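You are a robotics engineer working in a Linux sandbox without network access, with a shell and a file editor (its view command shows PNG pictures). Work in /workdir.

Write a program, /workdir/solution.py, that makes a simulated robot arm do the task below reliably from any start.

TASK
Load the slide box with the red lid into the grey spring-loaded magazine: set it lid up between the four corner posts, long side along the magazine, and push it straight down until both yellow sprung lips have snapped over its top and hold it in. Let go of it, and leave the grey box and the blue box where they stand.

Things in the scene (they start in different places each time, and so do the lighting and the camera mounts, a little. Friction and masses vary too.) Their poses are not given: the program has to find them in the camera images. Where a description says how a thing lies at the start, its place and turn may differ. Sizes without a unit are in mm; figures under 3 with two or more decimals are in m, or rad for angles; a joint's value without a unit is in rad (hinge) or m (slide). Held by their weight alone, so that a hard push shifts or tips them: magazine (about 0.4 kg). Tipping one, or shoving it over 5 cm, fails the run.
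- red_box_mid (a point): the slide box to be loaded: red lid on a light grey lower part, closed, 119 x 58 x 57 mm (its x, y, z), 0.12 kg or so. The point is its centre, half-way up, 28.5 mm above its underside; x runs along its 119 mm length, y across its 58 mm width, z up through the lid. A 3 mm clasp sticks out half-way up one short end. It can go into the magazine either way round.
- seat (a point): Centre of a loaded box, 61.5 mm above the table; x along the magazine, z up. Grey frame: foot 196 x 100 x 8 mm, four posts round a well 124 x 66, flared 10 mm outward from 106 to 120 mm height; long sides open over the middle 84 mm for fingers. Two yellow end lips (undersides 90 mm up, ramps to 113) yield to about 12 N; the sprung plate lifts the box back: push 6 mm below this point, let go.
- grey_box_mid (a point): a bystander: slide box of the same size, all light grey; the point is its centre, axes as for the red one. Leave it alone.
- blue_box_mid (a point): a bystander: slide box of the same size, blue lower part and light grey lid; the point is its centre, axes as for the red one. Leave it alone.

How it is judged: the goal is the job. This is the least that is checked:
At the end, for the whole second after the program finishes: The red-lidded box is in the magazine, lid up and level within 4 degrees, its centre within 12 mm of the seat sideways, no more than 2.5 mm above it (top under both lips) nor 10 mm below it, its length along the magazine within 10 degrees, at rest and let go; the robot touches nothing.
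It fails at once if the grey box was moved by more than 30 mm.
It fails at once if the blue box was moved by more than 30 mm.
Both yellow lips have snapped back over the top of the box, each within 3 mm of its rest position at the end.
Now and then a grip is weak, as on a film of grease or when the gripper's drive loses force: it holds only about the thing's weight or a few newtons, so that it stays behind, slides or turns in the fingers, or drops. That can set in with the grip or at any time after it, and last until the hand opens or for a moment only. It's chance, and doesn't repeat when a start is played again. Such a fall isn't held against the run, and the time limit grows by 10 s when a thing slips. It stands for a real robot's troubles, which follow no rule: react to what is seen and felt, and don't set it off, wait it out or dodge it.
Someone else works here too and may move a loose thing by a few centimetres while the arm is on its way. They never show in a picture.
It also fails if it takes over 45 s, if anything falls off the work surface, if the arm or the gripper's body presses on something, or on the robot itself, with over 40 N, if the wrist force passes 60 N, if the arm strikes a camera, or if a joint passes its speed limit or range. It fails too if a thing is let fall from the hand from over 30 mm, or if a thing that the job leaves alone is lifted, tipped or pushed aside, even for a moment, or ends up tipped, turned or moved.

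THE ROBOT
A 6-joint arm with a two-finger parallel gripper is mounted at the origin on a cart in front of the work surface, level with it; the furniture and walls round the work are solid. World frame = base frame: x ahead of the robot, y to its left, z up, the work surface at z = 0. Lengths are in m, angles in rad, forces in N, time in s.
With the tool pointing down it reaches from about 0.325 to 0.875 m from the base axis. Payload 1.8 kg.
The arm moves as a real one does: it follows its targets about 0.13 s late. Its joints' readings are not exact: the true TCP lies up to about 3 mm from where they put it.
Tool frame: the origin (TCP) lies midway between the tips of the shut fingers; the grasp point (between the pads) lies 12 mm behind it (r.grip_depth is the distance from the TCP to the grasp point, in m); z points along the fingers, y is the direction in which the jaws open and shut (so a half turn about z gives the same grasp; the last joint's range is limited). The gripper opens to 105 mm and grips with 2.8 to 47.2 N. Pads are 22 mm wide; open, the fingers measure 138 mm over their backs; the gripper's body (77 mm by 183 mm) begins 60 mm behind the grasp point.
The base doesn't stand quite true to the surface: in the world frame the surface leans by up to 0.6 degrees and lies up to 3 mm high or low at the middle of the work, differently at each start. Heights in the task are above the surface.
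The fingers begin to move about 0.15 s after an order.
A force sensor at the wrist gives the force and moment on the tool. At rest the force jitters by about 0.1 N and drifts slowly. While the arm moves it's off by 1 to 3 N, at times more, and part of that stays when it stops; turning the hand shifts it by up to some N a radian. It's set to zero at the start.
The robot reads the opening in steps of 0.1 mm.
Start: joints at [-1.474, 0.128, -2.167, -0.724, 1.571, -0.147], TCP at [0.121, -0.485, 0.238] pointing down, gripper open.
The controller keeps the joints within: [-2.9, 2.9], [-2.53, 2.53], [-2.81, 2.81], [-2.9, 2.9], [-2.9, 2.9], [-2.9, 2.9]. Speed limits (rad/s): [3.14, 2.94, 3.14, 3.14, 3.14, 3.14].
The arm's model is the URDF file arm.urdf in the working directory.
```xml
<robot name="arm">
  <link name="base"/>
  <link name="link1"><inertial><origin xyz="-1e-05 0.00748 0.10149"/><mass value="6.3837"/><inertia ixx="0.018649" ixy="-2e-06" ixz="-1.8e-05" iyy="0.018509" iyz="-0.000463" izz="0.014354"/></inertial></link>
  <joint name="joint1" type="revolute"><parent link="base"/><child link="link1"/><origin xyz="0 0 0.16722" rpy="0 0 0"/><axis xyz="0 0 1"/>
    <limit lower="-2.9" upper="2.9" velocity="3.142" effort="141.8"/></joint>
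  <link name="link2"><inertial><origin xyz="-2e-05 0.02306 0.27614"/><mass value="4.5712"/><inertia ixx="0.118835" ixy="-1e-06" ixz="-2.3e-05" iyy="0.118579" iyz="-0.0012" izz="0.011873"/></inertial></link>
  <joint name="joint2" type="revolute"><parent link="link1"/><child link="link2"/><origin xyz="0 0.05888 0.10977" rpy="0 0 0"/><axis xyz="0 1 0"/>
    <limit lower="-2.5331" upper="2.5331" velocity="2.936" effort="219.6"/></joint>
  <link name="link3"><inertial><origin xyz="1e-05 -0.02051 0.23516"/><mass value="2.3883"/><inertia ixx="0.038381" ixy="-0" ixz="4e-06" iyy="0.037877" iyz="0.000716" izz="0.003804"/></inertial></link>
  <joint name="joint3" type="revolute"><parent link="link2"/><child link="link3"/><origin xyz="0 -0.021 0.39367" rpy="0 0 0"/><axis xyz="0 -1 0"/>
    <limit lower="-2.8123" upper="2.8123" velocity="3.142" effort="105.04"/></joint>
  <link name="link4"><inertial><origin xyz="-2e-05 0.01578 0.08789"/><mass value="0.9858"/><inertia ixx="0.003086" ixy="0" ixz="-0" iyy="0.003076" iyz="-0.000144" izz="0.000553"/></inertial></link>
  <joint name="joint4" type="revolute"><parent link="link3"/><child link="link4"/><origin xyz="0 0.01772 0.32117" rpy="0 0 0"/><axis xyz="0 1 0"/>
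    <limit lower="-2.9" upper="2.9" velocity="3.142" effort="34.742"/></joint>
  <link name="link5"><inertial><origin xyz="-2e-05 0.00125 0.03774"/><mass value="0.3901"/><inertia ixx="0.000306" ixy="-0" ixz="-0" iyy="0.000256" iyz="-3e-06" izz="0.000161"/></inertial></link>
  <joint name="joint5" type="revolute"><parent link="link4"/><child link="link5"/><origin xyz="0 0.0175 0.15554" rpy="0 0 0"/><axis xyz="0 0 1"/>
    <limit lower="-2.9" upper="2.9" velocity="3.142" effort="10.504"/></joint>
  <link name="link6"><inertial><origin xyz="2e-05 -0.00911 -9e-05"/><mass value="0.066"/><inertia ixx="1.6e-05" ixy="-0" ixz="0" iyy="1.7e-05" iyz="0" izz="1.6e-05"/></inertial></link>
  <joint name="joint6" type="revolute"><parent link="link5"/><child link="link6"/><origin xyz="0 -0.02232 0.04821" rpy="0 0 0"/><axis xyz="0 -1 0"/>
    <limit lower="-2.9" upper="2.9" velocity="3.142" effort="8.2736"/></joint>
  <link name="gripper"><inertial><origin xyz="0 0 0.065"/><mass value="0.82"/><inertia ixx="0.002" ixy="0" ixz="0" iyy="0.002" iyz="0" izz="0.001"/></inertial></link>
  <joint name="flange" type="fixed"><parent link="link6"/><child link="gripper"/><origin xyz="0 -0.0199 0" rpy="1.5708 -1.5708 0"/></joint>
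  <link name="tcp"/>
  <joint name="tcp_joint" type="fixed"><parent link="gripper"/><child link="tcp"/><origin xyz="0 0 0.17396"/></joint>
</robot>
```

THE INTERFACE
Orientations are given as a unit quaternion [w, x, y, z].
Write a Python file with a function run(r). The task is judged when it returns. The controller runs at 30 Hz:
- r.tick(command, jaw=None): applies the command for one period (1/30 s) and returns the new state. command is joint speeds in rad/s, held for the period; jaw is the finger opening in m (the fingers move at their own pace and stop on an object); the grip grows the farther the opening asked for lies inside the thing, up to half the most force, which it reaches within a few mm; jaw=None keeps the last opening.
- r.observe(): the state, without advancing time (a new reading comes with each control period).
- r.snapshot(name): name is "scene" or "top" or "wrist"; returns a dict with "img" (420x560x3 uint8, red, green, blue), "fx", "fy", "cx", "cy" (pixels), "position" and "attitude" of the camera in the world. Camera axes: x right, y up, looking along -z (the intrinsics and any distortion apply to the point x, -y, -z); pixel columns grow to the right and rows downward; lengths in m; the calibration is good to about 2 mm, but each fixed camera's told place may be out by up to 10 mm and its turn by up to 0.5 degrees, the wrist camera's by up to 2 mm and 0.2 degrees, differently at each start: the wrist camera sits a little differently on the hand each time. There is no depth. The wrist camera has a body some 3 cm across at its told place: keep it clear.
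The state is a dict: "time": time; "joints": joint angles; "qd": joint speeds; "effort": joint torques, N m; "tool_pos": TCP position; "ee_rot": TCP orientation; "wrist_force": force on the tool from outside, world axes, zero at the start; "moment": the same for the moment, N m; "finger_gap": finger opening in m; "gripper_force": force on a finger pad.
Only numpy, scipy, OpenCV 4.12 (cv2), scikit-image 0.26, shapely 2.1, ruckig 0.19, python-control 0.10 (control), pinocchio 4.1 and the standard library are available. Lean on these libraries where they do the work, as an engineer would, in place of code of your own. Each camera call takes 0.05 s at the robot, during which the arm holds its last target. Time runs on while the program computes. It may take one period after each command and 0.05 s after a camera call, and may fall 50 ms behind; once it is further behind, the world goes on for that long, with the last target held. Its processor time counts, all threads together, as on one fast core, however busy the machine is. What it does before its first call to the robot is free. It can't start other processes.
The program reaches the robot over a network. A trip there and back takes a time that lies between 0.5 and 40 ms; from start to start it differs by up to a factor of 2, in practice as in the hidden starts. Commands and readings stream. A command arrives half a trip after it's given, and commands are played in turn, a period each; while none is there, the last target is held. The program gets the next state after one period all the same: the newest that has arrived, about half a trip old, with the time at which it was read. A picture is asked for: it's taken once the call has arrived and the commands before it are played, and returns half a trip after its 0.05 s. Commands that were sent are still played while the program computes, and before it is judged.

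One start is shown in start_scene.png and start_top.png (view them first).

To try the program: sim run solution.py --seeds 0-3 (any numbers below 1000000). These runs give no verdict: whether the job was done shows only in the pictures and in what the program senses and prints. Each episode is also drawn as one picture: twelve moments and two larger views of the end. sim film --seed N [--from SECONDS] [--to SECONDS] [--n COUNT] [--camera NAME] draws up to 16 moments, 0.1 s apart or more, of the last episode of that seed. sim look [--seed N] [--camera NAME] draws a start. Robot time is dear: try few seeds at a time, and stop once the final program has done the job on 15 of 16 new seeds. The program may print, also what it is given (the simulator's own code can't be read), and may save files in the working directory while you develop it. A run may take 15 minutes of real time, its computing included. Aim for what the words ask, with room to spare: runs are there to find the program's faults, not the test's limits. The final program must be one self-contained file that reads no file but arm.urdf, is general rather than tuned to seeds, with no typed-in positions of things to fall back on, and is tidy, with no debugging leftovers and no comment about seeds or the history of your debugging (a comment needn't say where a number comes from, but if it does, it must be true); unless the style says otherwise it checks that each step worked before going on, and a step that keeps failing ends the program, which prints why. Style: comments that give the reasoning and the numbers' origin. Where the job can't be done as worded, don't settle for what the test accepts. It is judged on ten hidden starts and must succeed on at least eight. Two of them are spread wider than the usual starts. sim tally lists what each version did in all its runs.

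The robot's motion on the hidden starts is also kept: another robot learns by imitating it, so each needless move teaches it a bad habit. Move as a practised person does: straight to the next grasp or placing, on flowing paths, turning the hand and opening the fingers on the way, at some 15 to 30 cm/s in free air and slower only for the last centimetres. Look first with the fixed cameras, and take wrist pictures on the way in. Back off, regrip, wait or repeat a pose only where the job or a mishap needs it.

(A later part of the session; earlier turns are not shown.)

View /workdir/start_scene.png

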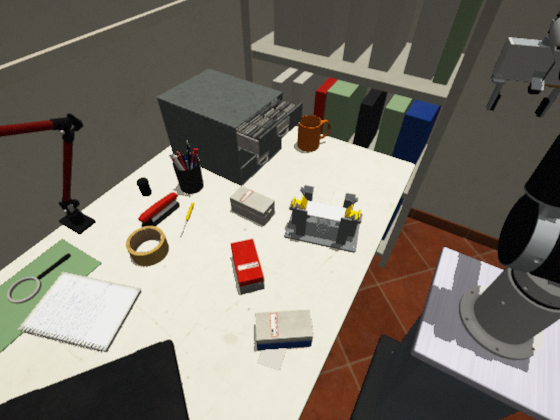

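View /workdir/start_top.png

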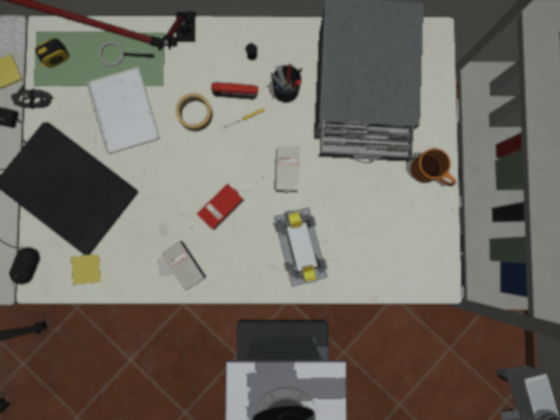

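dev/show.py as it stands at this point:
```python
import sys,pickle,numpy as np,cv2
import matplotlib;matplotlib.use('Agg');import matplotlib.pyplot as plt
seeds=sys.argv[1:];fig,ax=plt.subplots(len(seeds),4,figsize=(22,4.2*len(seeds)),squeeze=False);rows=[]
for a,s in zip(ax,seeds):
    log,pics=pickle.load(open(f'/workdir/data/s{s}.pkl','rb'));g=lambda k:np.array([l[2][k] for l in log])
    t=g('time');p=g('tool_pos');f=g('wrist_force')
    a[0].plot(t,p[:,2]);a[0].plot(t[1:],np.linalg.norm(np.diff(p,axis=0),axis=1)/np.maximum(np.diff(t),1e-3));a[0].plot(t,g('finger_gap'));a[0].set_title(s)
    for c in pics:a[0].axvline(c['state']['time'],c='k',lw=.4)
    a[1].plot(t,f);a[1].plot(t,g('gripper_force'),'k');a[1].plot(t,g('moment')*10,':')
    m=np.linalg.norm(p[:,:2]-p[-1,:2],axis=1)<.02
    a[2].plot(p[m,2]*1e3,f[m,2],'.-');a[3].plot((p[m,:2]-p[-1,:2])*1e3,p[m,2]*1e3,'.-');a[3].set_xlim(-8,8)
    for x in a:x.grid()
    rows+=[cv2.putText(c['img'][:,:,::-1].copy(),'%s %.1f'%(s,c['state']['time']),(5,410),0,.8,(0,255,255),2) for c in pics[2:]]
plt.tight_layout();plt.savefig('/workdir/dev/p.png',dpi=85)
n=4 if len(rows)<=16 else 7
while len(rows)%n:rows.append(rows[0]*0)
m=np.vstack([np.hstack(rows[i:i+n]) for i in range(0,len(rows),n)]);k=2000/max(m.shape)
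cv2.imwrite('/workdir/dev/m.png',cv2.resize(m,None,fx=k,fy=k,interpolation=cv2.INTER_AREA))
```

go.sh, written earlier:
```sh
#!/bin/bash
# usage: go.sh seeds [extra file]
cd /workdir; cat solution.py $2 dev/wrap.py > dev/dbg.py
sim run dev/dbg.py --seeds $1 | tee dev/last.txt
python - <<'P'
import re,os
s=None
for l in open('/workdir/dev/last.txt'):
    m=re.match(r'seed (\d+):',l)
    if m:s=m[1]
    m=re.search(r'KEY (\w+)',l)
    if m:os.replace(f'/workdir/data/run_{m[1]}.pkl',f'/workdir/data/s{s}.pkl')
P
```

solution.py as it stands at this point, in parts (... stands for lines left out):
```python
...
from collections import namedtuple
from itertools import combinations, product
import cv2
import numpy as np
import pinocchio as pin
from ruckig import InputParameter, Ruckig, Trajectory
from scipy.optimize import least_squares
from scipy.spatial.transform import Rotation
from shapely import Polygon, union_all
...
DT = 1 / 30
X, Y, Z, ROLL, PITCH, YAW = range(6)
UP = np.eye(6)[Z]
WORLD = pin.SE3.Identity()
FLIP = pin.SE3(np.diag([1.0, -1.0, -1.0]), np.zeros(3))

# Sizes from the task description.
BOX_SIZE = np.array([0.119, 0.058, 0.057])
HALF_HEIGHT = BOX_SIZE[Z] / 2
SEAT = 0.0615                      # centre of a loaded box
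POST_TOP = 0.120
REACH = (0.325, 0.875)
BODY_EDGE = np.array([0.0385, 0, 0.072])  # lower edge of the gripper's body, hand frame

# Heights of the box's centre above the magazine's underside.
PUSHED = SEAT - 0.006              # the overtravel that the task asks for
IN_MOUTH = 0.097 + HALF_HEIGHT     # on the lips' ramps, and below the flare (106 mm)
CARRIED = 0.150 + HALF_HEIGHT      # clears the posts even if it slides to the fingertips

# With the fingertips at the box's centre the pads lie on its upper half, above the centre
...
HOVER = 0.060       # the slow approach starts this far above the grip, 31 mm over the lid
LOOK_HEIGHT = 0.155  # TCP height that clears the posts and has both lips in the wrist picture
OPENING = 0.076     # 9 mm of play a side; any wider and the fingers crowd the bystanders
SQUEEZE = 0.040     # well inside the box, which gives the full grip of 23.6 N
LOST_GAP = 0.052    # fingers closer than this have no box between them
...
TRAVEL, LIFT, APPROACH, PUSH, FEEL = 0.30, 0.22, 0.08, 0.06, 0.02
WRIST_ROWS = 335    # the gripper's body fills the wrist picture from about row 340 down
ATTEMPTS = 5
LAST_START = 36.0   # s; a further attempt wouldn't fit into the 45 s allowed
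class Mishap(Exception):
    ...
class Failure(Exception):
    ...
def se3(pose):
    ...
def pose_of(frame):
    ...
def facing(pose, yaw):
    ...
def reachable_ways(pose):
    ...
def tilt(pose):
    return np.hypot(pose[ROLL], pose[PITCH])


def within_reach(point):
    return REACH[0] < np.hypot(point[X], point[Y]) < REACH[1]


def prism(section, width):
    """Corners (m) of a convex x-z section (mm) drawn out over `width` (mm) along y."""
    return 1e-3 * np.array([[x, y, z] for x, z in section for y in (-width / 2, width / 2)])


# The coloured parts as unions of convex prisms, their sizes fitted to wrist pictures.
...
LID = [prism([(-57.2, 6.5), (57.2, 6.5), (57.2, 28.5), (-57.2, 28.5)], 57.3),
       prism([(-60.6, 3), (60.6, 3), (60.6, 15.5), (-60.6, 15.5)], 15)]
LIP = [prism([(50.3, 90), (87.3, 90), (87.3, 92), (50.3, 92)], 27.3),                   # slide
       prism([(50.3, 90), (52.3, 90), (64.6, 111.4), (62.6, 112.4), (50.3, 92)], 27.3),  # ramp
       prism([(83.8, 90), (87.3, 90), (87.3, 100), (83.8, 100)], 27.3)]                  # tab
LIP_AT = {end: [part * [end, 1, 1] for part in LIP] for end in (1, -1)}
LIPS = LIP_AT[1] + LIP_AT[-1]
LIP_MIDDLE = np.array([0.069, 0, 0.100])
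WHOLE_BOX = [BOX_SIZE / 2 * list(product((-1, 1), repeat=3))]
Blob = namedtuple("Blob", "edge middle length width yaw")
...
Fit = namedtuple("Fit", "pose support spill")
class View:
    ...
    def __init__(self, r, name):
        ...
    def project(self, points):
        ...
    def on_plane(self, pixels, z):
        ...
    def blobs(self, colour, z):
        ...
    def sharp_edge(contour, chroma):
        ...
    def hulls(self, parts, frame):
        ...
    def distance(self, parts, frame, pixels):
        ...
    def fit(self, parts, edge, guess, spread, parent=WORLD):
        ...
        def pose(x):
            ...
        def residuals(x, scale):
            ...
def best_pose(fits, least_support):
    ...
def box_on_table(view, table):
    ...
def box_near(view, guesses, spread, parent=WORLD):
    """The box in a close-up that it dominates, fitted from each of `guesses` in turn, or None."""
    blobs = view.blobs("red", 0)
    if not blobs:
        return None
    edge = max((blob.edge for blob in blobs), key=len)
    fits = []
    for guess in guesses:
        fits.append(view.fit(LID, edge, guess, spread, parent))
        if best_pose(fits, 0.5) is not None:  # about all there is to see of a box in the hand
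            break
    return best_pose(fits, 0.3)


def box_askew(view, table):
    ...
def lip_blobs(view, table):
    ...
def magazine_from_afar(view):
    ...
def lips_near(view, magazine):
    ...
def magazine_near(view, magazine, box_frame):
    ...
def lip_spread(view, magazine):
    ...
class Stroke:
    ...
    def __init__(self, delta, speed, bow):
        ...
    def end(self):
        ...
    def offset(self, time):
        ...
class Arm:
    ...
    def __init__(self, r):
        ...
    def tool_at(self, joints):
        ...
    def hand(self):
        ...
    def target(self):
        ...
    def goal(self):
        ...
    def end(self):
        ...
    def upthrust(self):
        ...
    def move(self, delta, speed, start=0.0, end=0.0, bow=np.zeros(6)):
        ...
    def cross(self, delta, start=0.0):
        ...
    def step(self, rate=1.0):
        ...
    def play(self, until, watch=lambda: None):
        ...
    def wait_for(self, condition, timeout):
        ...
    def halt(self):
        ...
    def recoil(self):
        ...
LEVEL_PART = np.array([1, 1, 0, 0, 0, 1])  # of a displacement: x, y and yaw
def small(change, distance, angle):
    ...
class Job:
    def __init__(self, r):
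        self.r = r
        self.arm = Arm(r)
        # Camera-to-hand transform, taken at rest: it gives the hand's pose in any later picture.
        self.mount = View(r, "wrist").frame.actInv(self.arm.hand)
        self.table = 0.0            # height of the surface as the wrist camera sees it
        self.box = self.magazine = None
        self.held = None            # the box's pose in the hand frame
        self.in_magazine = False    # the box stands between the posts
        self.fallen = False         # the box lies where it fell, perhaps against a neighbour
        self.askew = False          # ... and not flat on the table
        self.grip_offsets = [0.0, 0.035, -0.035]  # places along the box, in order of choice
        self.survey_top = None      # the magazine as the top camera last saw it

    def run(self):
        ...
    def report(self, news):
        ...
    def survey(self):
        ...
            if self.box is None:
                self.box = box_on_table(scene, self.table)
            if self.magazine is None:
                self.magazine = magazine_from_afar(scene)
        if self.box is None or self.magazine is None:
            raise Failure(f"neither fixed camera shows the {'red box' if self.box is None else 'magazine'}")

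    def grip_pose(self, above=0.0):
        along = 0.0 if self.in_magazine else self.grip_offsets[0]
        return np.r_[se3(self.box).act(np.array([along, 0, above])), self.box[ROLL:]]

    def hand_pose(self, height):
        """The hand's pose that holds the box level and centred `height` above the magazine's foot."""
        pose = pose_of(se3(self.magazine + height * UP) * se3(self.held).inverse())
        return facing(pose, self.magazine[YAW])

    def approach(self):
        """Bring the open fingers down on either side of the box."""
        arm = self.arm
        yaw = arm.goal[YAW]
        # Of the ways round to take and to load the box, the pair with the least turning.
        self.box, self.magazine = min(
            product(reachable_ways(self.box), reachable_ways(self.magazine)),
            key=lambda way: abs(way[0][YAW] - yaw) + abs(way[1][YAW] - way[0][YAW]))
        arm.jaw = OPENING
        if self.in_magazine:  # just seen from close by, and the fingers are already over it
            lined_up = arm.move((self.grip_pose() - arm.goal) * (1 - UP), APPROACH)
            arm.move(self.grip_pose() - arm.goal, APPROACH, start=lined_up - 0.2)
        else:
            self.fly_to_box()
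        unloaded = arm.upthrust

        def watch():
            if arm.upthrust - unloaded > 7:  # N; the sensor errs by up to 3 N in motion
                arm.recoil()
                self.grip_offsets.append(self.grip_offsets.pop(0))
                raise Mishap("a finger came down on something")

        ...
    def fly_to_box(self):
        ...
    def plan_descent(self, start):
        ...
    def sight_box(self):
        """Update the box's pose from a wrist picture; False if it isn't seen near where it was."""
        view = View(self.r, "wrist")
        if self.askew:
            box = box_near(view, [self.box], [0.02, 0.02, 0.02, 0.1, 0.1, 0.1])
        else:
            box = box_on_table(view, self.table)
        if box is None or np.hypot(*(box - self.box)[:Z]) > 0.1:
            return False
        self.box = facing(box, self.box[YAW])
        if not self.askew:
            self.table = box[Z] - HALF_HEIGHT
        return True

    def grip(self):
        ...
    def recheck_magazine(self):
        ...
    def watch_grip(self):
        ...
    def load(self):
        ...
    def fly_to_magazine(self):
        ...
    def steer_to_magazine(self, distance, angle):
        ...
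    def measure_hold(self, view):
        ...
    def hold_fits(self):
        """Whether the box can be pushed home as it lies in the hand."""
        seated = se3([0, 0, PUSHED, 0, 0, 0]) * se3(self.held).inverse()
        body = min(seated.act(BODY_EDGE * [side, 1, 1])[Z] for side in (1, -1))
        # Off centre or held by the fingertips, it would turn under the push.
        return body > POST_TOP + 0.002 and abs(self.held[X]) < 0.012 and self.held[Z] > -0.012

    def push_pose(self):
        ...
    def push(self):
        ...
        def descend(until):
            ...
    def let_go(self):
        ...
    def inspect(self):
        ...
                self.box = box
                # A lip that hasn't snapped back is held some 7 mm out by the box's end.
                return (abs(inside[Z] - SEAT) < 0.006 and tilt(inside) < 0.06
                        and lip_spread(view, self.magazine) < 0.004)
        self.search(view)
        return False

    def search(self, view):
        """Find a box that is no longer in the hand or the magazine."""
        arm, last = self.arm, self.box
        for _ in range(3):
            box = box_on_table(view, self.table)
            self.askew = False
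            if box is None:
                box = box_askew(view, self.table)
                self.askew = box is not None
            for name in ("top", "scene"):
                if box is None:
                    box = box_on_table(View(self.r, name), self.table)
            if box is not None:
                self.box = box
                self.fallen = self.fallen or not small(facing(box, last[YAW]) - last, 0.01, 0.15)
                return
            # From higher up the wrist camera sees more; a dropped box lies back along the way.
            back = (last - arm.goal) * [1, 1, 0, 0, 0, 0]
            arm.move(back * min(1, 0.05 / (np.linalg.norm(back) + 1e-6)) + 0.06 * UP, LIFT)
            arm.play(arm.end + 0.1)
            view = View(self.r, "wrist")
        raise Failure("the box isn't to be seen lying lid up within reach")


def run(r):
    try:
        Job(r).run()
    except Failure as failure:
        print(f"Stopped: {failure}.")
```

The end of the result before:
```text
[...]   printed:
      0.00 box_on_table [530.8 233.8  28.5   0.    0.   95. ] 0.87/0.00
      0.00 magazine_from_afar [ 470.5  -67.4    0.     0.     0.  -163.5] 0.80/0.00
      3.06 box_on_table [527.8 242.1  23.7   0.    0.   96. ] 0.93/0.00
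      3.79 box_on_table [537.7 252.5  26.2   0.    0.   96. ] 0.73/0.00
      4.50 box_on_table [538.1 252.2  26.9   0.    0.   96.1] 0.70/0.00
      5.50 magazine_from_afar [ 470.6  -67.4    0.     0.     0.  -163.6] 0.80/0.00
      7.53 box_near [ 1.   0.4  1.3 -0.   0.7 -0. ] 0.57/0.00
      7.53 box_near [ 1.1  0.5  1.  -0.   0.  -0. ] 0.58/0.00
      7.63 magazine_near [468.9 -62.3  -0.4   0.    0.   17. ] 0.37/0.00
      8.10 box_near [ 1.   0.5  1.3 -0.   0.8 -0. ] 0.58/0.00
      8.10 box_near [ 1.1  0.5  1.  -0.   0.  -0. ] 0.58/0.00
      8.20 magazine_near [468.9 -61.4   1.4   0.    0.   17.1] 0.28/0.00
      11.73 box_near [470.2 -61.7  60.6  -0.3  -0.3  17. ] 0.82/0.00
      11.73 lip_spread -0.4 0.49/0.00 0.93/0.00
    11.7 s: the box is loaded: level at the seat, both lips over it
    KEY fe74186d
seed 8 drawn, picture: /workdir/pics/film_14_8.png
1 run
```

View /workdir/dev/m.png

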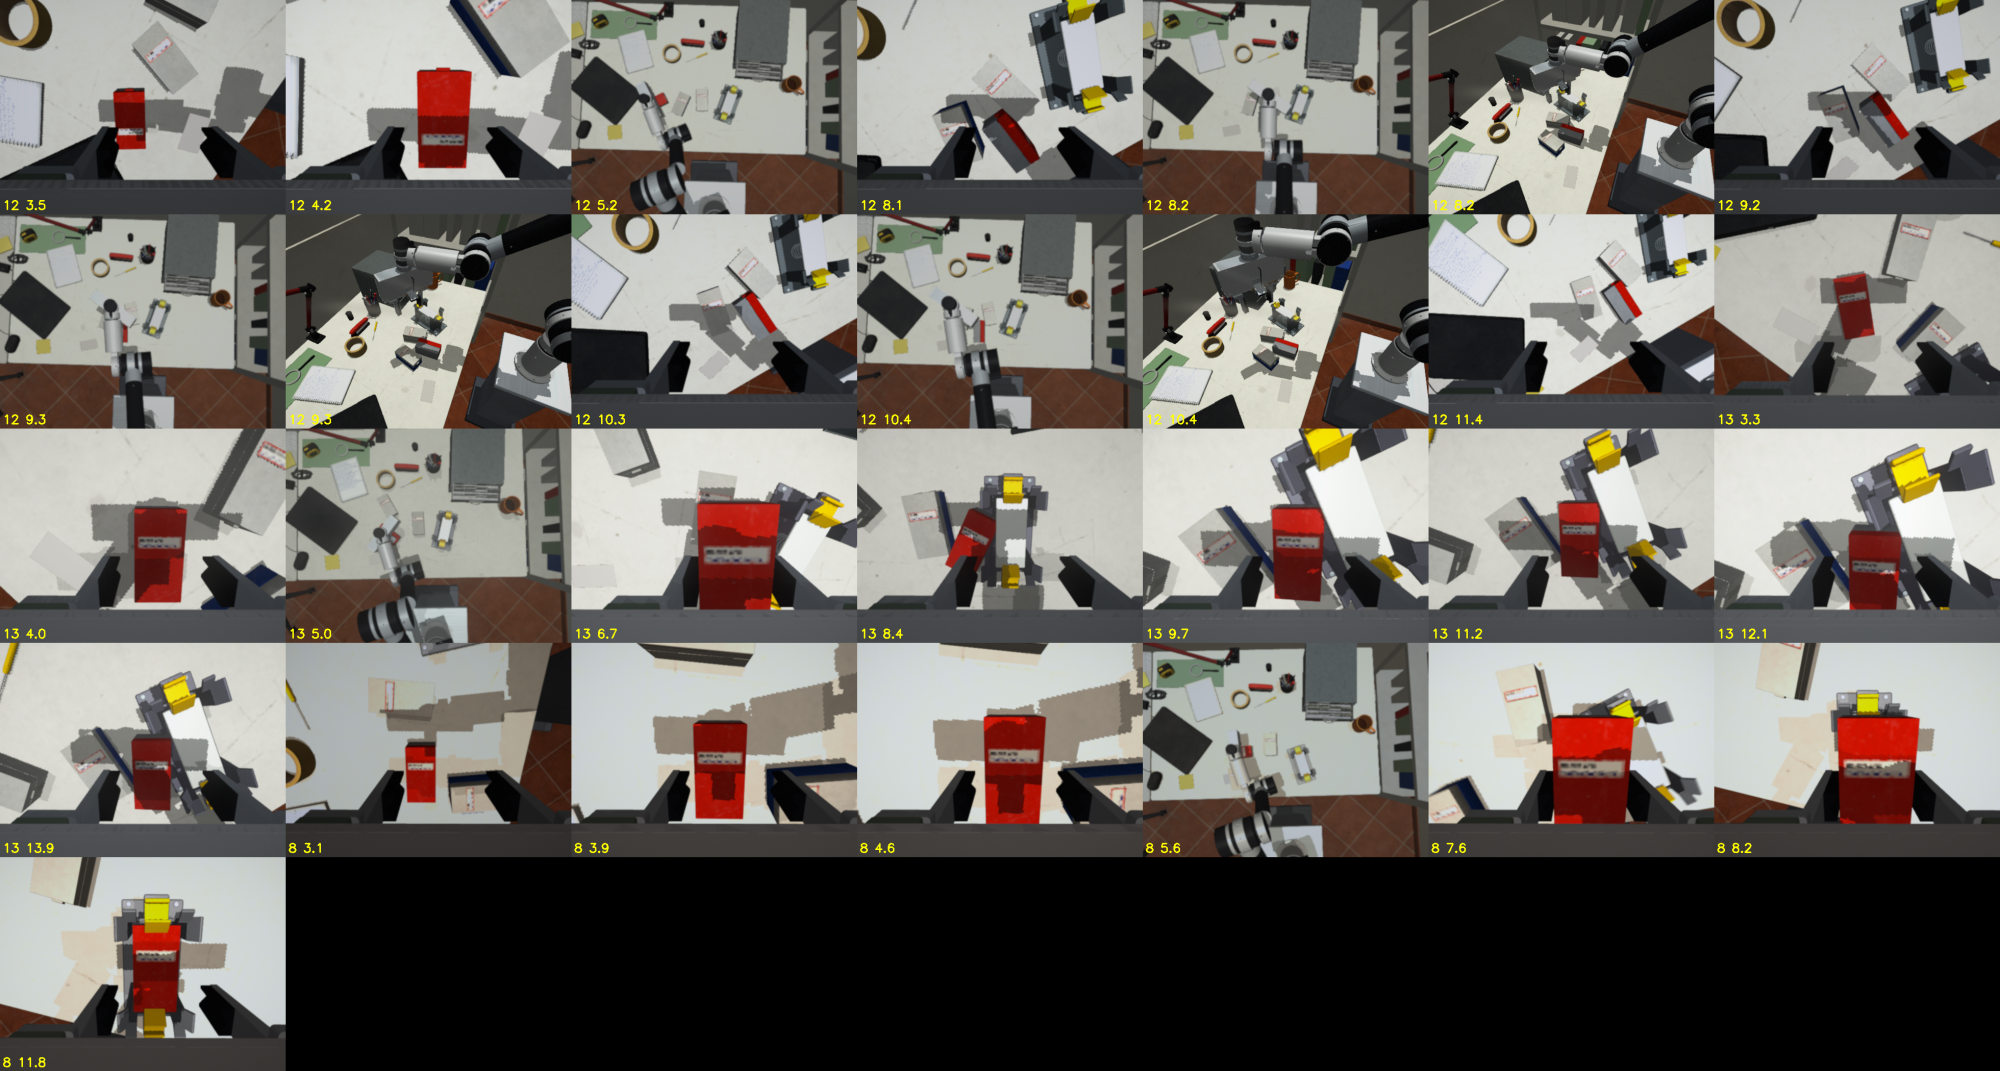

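```bash
cd /workdir; python -c "
import pickle,numpy as np
np.set_printoptions(suppress=True,precision=1,linewidth=200)
log,pics=pickle.load(open('data/s13.pkl','rb'))
for c,j,s in log:
  if 9.9<s['time']<10.5 or 12.5<s['time']<13 or s['time']>14.6: print('%.2f'%s['time'],s['tool_pos']*1e3,s['wrist_force'],s['moment'],round(s['finger_gap']*1e3,1),round(s['gripper_force'],1))
print()
log,pics=pickle.load(open('data/s8.pkl','rb'))
for c,j,s in log[::4]:
  if 8.3<s['time']<10.9: print('%.2f'%s['time'],j,s['tool_pos']*1e3,s['wrist_force'],round(s['finger_gap']*1e3,1),round(s['gripper_force'],1))
"; sim film --seed 13 --from 9.8 --to 14.98 --n 4 --camera scene
```

View /workdir/pics/film_13_13.png

```text
9.92 [544.2  16.8  83.2] [ 1.5 -3.9  5.5] [-0.7  0.1  0.1] 76.0 2.4
9.95 [543.9  17.3  80.8] [ 1.8 -3.3  4.8] [-0.6 -0.1  0.1] 76.0 2.3
9.98 [543.5  17.9  78.4] [ 2.6 -3.   4.7] [-0.5 -0.2  0.2] 76.0 2.2
10.02 [542.9  18.4  76.2] [ 2.8 -2.4  4.2] [-0.5 -0.3  0.2] 76.0 2.2
10.05 [542.3  18.8  74.4] [ 2.4 -2.5  4.1] [-0.5 -0.2  0.2] 76.0 2.3
10.08 [541.9  19.1  73.2] [ 2.6 -3.5  7. ] [-0.7 -0.2  0.2] 76.0 3.7
10.12 [541.9  19.2  72.6] [ 2.1 -3.6  7.1] [-0.7 -0.1  0.2] 76.0 3.5
10.15 [541.9  19.2  72.1] [ 1.2 -4.2  7.9] [-0.9  0.2  0.1] 76.0 3.9
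10.18 [541.9  19.2  71.7] [ 0.7 -4.1  7.3] [-0.9  0.2  0.1] 76.0 3.8
10.22 [541.9  19.2  71.2] [ 1.9 -4.4  7.2] [-0.9  0.1  0.2] 76.0 3.7
10.25 [541.8  19.3  71. ] [ 1.6 -2.4  4.9] [-0.5 -0.1  0.1] 76.0 2.8
10.28 [541.8  19.3  71.2] [ 1.8 -2.8  1.8] [-0.4 -0.2  0.1] 76.0 2.6
10.32 [541.5  19.4  71.6] [ 2.7 -1.3  2. ] [-0.2 -0.4  0.1] 76.0 2.4
10.35 [541.1  19.4  72.1] [ 2.  -1.3  1.9] [-0.2 -0.3  0.1] 76.0 2.3
10.38 [540.8  19.5  72.9] [ 2.4 -1.7  1.9] [-0.2 -0.3  0.1] 76.0 2.3
10.42 [540.6  19.5  74. ] [ 2.2 -1.6  1.1] [-0.2 -0.3  0.1] 76.0 2.0
10.45 [540.3  19.5  75.4] [ 2.4 -1.3  1. ] [-0.1 -0.3  0.1] 76.0 2.0
10.48 [539.9  19.6  77.2] [ 2.6 -1.6  0.6] [-0.1 -0.3  0.1] 76.0 1.9
12.52 [565.5   5.2  73.8] [0.6 1.5 2.7] [ 0.3  0.1 -0.1] 76.0 1.4
12.55 [565.5   5.   73.5] [-0.4  1.3  3. ] [ 0.3  0.3 -0.1] 76.0 1.4
12.58 [565.5   4.9  73.1] [1.2 1.6 3.4] [ 0.3  0.1 -0.1] 76.0 2.0
12.62 [565.6   4.8  72.8] [0.  1.8 5.8] [ 0.3  0.3 -0.1] 76.0 2.8
12.65 [565.6   4.8  72.4] [0.9 1.8 5.5] [ 0.4  0.2 -0.1] 76.0 2.7
12.68 [565.6   4.8  71.8] [0.5 1.8 5.9] [ 0.4  0.2 -0.1] 76.0 2.9
12.72 [565.6   4.8  71.1] [0.3 2.4 6. ] [ 0.4  0.3 -0.1] 76.0 3.0
12.75 [565.6   4.8  70.5] [-0.1  2.7  5.8] [ 0.4  0.3 -0.1] 76.0 3.0
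12.78 [565.6   4.8  69.8] [0.7 2.3 5.7] [ 0.4  0.2 -0.1] 76.0 2.7
12.82 [565.6   4.8  69.2] [-3.3  3.6 13.8] [ 0.4  1.2 -0.3] 76.0 7.0
12.85 [566.    4.6  69. ] [-6.   2.3 21.4] [-0.2  2.  -0.3] 76.0 10.6
12.88 [566.4   4.4  68.9] [-6.1  2.5 24.5] [-0.2  2.1 -0.4] 76.0 12.1
12.92 [566.5   4.4  68.9] [-6.   2.5 23.2] [-0.3  2.  -0.3] 76.0 11.2
12.95 [566.4   4.4  69.2] [-3.5  1.3 13.7] [-0.1  1.2 -0.2] 76.0 6.5
12.98 [566.2   4.4  69.5] [4.  0.2 4.3] [-0.  -0.5  0.2] 76.0 1.8
14.63 [516.1  38.  161.5] [ 1.  -0.8 -0.7] [0. 0. 0.] 76.0 0.0
14.67 [513.8  40.2 159.9] [ 0.3 -0.7  0.5] [0. 0. 0.] 76.0 0.0
14.70 [512.3  41.8 157.6] [ 0.1 -0.8  0.4] [0. 0. 0.] 76.0 0.0
14.73 [511.4  43.  154.4] [-0.2 -0.4  1.7] [0. 0. 0.] 76.0 0.0
14.77 [510.8  43.8 150.1] [ 0.4 -0.3  1.3] [0. 0. 0.] 76.0 0.0
14.80 [510.3  44.3 144.6] [ 0.4 -0.7  0.3] [0. 0. 0.] 76.0 0.0
14.83 [509.9  44.5 138.4] [-0.2 -1.2  0.6] [0. 0. 0.] 76.0 0.0
14.87 [509.5  44.6 131.9] [-0.  -0.8 -0.3] [ 0.  0. -0.] 76.0 0.0
14.90 [509.1  44.7 125.3] [ 0.2 -1.1 -0.5] [-0.  0.  0.] 76.0 0.0
14.93 [508.7  44.6 119.1] [-0.3  0.5  6.3] [-0.2  0.4  0. ] 76.0 6.2
14.97 [512.1  44.1 117.5] [-24.8   8.5  91.5] [-2.   7.2 -1.4] 76.0 46.8

8.43 0.04 [470.  -62.6 167. ] [ 5.   1.8 -1.1] 58.3 23.5
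8.57 0.04 [469.1 -62.3 157.9] [ 4.4  1.  -1.7] 58.3 23.5
8.70 0.0582 [469.  -62.3 150.2] [ 5.3  1.5 -1.3] 58.3 23.5
8.83 0.0582 [468.8 -62.2 142. ] [ 4.6  1.8 -1.7] 58.3 18.0
8.97 0.0582 [468.8 -62.2 133.9] [ 5.9  1.4 -1.1] 58.5 10.4
9.10 0.0582 [469.5 -62.4 126.6] [4.7 0.8 3.5] 58.5 10.4
9.23 0.0582 [469.6 -62.5 118.7] [4.3 1.3 4.1] 58.5 10.4
9.37 0.0582 [468.9 -62.3 110. ] [4.8 1.  3.3] 58.3 7.5
9.50 0.0582 [468.8 -62.3 101.9] [3.8 3.3 3.5] 58.3 7.5
9.63 0.0582 [468.8 -62.8  94. ] [4.3 2.2 4.5] 58.3 7.5
9.77 0.0582 [469.3 -62.9  86.5] [4.6 1.7 7.9] 58.3 7.2
9.90 0.0582 [469.3 -62.9  78.4] [5.3 0.8 5.7] 58.3 7.2
10.03 0.0582 [469.2 -62.9  70.3] [4.4 1.2 5.8] 58.3 7.2
10.17 0.0582 [469.2 -62.9  62.3] [4.5 1.1 6.6] 58.3 7.2
10.30 0.0582 [469.  -62.8  56.7] [ 6.6 -0.1  8.6] 58.3 7.2
10.43 0.0582 [469.  -62.8  56.1] [4.4 0.5 9.1] 58.3 7.2
10.57 0.076 [469.  -62.9  56.2] [ 3.9 -0.2  8.8] 58.3 7.3
10.70 0.076 [468.8 -62.7  55.9] [ 4.3  2.  -1.2] 60.6 0.0
10.83 0.076 [468.5 -62.7  55.8] [5.1 1.1 0.1] 74.5 0.0
picture: /workdir/pics/part_1_13.png
```

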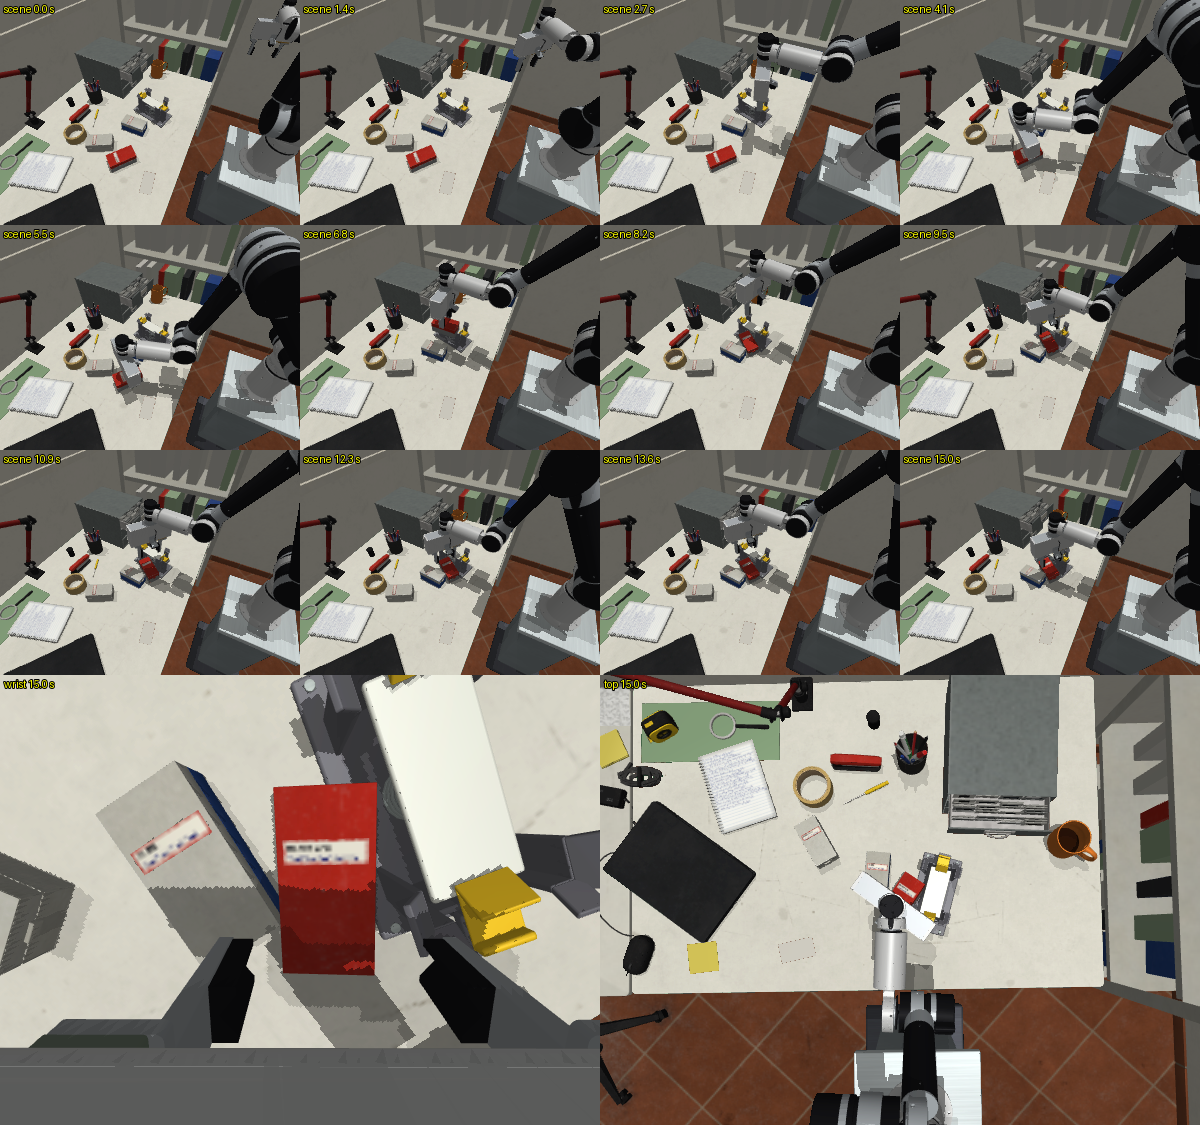

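```bash
cd /workdir; python - <<'E'
s=open('solution.py').read()
def rep(a,b):
    global s
    assert s.count(a)==1,a
    s=s.replace(a,b)
rep('''def prism(section, width):''','''def footprint(pose, half_length, half_width):
    """A rectangle round `pose`, as seen from above."""
    corners = np.array([[1, 1], [-1, 1], [-1, -1], [1, -1]]) * [half_length, half_width]
    return Polygon(corners @ se3(pose).rotation[:Z, :Z].T + pose[:Z])


def prism(section, width):''')
rep('''BODY_EDGE = np.array([0.0385, 0, 0.072])  # lower edge of the gripper's body, hand frame
''','''FRAME = (0.090, 0.046)             # half extents of the magazine's lips and flared posts
FINGER = (0.011, 0.0165)           # half width, and thickness
BODY = np.array([0.0385, 0.0915, 0.072])  # the gripper's body: half extents, height over the TCP
''')
rep("seated.act(BODY_EDGE * [side, 1, 1])","seated.act(BODY * [side, 0, 1])")
rep('''        self.askew = False          # ... and not flat on the table
        self.grip_offsets = [0.0, 0.035, -0.035]  # places along the box, in order of choice
''','''        self.grip_places = [0.0, 0.035, -0.035]  # along the box, in order of choice
''')
a=s.index("    def grip_pose(self");b=s.index("    def hand_pose")
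s=s[:a]+'''    def grip_pose(self, above=0.0):
        """The hand's pose for the grip, or that far back from it."""
        along, up = self.grip_place()
        return np.r_[se3(self.box).act(np.array([along, 0, up + above])), self.box[ROLL:]]

    def grip_place(self):
        """Where on the box the fingertips go: its centre, unless the magazine is in the way."""
        if self.in_magazine:
            return 0.0, 0.0
        frame = footprint(self.magazine, *FRAME)
        tops = self.magazine[Z] + POST_TOP + 0.002
        for along in self.grip_places:
            pose = np.r_[se3(self.box).act(np.array([along, 0, 0])), self.box[ROLL:]]
            if pose[Z] < tops and frame.intersects(footprint(pose, FINGER[0], OPENING / 2 + FINGER[1])):
                continue
            # With the body over the posts, only a pinch at the top of the lid is possible.
            over_posts = frame.intersects(footprint(pose, *BODY[:Z]))
            return along, over_posts * np.clip(tops - pose[Z] - BODY[Z], 0, HALF_HEIGHT - 0.006)
        raise Failure("there is no room for the fingers beside the box")

'''+s[b:]
rep('''                self.grip_offsets.append(self.grip_offsets.pop(0))
''','''                if self.fallen and not self.in_magazine:
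                    self.grip_places.remove(self.grip_place()[0])
''')
rep('''        if self.askew:
            box = box_near''','''        if self.fallen:  # it may lean on something
            box = box_near''')
rep('''        if not self.askew:
''','''        if not self.fallen:
''')
a=s.index("    def search(self, view):");b=s.index("def run(r):")
s=s[:a]+'''    def search(self, view):
        """Find a box that is no longer in the hand or the magazine."""
        arm, last = self.arm, self.box
        box = self.look_round(view)
        if box is None:
            # From higher up the wrist camera sees more; a dropped box lies back along the way.
            back = (last - arm.goal) * [1, 1, 0, 0, 0, 0]
            arm.move(back * min(1, 0.06 / (np.linalg.norm(back) + 1e-6)) + 0.08 * UP, LIFT)
            arm.play(arm.end + 0.1)
            box = self.look_round(View(self.r, "wrist"))
        if box is None:
            raise Failure("the box isn't to be seen lying lid up within reach")
        self.box = box
        self.fallen = self.fallen or not small(facing(box, last[YAW]) - last, 0.01, 0.15)

    def look_round(self, view):
        """The box from the wrist picture `view` or, failing that, from the fixed cameras."""
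        box = box_on_table(view, self.table)
        if box is None:
            box = box_askew(view, self.table)
        for name in ("top", "scene"):
            if box is None:
                box = box_on_table(View(self.r, name), self.table)
        return box


'''+s[b:]
rep('''    try:
        Job(r).run()
    except Failure as failure:
        print(f"Stopped: {failure}.")''','''    job = Job(r)
    try:
        job.run()
    except Failure as failure:
        job.report(f"stopped: {failure}")''')
rep('''    """The box in a close-up that it dominates, fitted from each of `guesses` in turn, or None."""
''','''    """The box in a close-up, fitted from each of `guesses` in turn, or None."""
''')
rep('''    edge = max((blob.edge for blob in blobs), key=len)
''','''    expected = parent * se3(guesses[0])
    edge = max((blob.edge for blob in blobs), key=lambda edge: np.sum(view.distance(LID, expected, edge) < 40))
''')
open('solution.py','w').write(s)
E
cat > dev/weak.py <<'E'

_M={}
def _meddle(w,jaw):
    if not w.log: return jaw
    s=w.log[-1][2]
    if 't0' not in _M and s['gripper_force']>15:_M['t0']=s['time']
    if 't0' in _M and jaw!=SQUEEZE:_M['done']=1
    if 't0' in _M and 'done' not in _M and s['time']-_M['t0']>2 and s['tool_pos'][2]<ZZ: return JJ
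    return jaw
E
(cat dev/weak.py; echo "ZZ=.14;JJ=.0587") > dev/x.py; dev/go.sh 9 dev/x.py
(cat dev/med_drop.py; echo DELAY=0.75) > dev/x.py; dev/go.sh 16 dev/x.py
cat > dev/x.py <<'E'

_gp=Job.grip_place
Job.grip_place=lambda s:(_gp(s) if s.in_magazine else (0.035,0.0215))
E
dev/go.sh 10 dev/x.py; python dev/show.py 9 16 10
```

View /workdir/dev/m.png

View /workdir/dev/p.png

```text
seed 9: ran (25.86 s, 0.12 s of it while the program computed)
  peaks (forces smoothed over 0.04 s; joint_speed as a share of its limit): {'wrist_N': 44.14, 'joint_speed': 0.61}; upsets: ['red_box was moved 22 mm at 3.6 s']
  printed:
      0.00 box_on_table [492.5 362.1  28.5   0.    0.   64.1] 0.79/0.00
      0.00 magazine_from_afar [ 518.4 -131.5    0.     0.     0.  -164.2] 0.77/0.00
      3.42 box_on_table [478.6 359.7  25.    0.    0.   64.9] 0.96/0.00
      4.16 box_on_table [460.6 346.1  25.8   0.    0.   64.7] 0.71/0.00
      4.92 box_on_table [460.7 346.4  26.3   0.    0.   64.7] 0.74/0.00
      5.96 magazine_from_afar [ 518.4 -131.5    0.     0.     0.  -164.2] 0.76/0.00
      8.32 box_near [ 0.6 -1.3  1.1 -0.   0.2  0. ] 0.62/0.00
      8.32 box_near [ 0.6 -1.3  1.  -0.   0.   0. ] 0.61/0.00
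      8.43 magazine_near [ 509.5 -137.8   -3.2    0.     0.    17.1] 0.48/0.00
      8.89 box_near [ 0.7 -1.3  0.8 -0.   0.2  0. ] 0.63/0.00
      8.89 box_near [ 0.7 -1.3  0.8 -0.   0.   0. ] 0.63/0.00
      8.99 magazine_near [ 508.5 -134.6   -1.4    0.     0.    16.3] 0.32/0.00
      10.62 box_near [-0.  -2.  44.4 -0.  -0.3  0. ] 0.43/0.01 0.43/0.01 0.43/0.01 0.43/0.01
      10.62 box_near [-0.1 -2.  44.6 -0.  -0.   0. ] 0.43/0.01
    10.9 s: the box slid in the fingers during the push
      12.03 box_near [ 511.3 -133.5  127.2    0.3  -13.8   16.2] 0.74/0.00
    14.9 s: the box met something hard
      15.99 box_near [ 537.4 -129.1  130.5   -0.8  -18.8    2.5] 0.92/0.00
      15.99 box_on_table None 
      15.99 box_askew [ 537.4 -129.2  130.4   -0.9  -18.7    2.5] 0.92/0.00 0.92/0.00 0.92/0.00 0.92/0.00
      17.17 box_near [ 537.2 -129.3  130.5   -2.4  -18.4    2.6] 0.77/0.00
      18.90 magazine_from_afar None 
      20.07 box_near [ 0.1 -1.4  1.  -0.   0.   0. ] 0.62/0.00
      20.07 box_near [ 0.1 -1.4  1.  -0.   0.   0. ] 0.62/0.00
      20.17 magazine_near [ 516.8 -135.9   -1.     0.     0.    16.2] 0.31/0.00
      20.80 box_near [ 0.1 -1.4  1.1 -0.   0.1  0. ] 0.62/0.00
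      20.80 box_near [ 0.1 -1.4  1.  -0.   0.   0. ] 0.62/0.00
      20.90 magazine_near [ 517.2 -136.2   -0.1    0.     0.    16.3] 0.36/0.00
      24.43 box_near [ 518.5 -135.7   60.6   -0.5   -0.7   16.3] 0.81/0.00
      24.43 lip_spread 0.4 0.50/0.00 0.90/0.00
    24.4 s: the box is loaded: level at the seat, both lips over it
    KEY b7eaba68
seed 9 drawn, picture: /workdir/pics/film_15_9.png
1 run
seed 16: ran (10.11 s)
  peaks (forces smoothed over 0.04 s; joint_speed as a share of its limit): {'wrist_N': 1.9, 'joint_speed': 0.32}; upsets: ['red_box was moved 20 mm at 2.8 s']
  printed:
      0.00 box_on_table [408.7 219.   28.5   0.    0.  170.4] 0.89/0.00
      0.00 magazine_from_afar [ 422.9 -182.7    0.     0.     0.   171.2] 0.85/0.00
      2.90 box_on_table [429.4 225.6  27.4   0.    0.  171.3] 0.91/0.00
      3.64 box_on_table [430.7 223.2  30.4   0.    0.  171.5] 0.81/0.00
      4.62 magazine_from_afar [ 422.9 -182.7    0.     0.     0.   171.2] 0.85/0.00
    6.2 s: the box slipped out of the fingers
      7.37 box_on_table None 
      7.37 box_askew None 
      7.37 box_on_table None 
      7.37 box_on_table None 
      8.58 box_on_table None 
      8.58 box_askew None 
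      8.58 box_on_table None 
      8.58 box_on_table None 
    8.6 s: stopped: the box isn't to be seen lying lid up within reach
    KEY c8f094d3
seed 16 drawn, picture: /workdir/pics/film_16_16.png
1 run
seed 10: ran (16.33 s, 0.05 s of it while the program computed)
  peaks (forces smoothed over 0.04 s; joint_speed as a share of its limit): {'wrist_N': 8.9, 'joint_speed': 0.32}
  printed:
      0.00 box_on_table [629.2 250.1  28.5   0.    0.  116.6] 0.76/0.00
      0.00 magazine_from_afar [ 463.5 -225.1    0.     0.     0.   160. ] 0.72/0.00
      3.23 box_on_table [625.5 251.1  24.2   0.    0.  118.1] 0.75/0.00
      3.98 box_on_table [626.9 248.3  27.9   0.    0.  118.4] 0.68/0.00
      4.95 magazine_from_afar [ 463.5 -225.1    0.     0.     0.   159.9] 0.74/0.00
      7.28 box_near [-33.3   1.  -20.6  -0.    0.7  -0.1] 0.46/0.00 0.46/0.00 0.46/0.00 0.46/0.00
      7.28 box_near [-33.2   1.  -21.   -0.    0.   -0.1] 0.46/0.00
      7.39 magazine_near [ 463.6 -226.    -0.5    0.     0.   -19.4] 0.63/0.00
      7.86 box_near [-33.5   1.  -20.5  -0.    1.5  -0.1] 0.46/0.00 0.46/0.00 0.46/0.00 0.46/0.00
      7.86 box_near [-33.2   1.  -21.2  -0.    0.   -0.1] 0.46/0.00
      7.97 magazine_near [ 462.7 -226.3   -0.4    0.     0.   -19.4] 0.50/0.00
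    9.1 s: the box sat badly in the hand, so it is set in to be gripped afresh
      10.10 box_near [ 461.5 -226.9  131.4   -0.2    7.5  -19.6] 0.58/0.00
      14.94 box_near [ 464.5 -226.9   60.5    0.3    0.   -19.7] 0.81/0.00
      14.94 lip_spread 0.3 0.51/0.00 0.96/0.00
    14.9 s: the box is loaded: level at the seat, both lips over it
    KEY a244fc28
seed 10 drawn, picture: /workdir/pics/film_17_10.png
1 run
```

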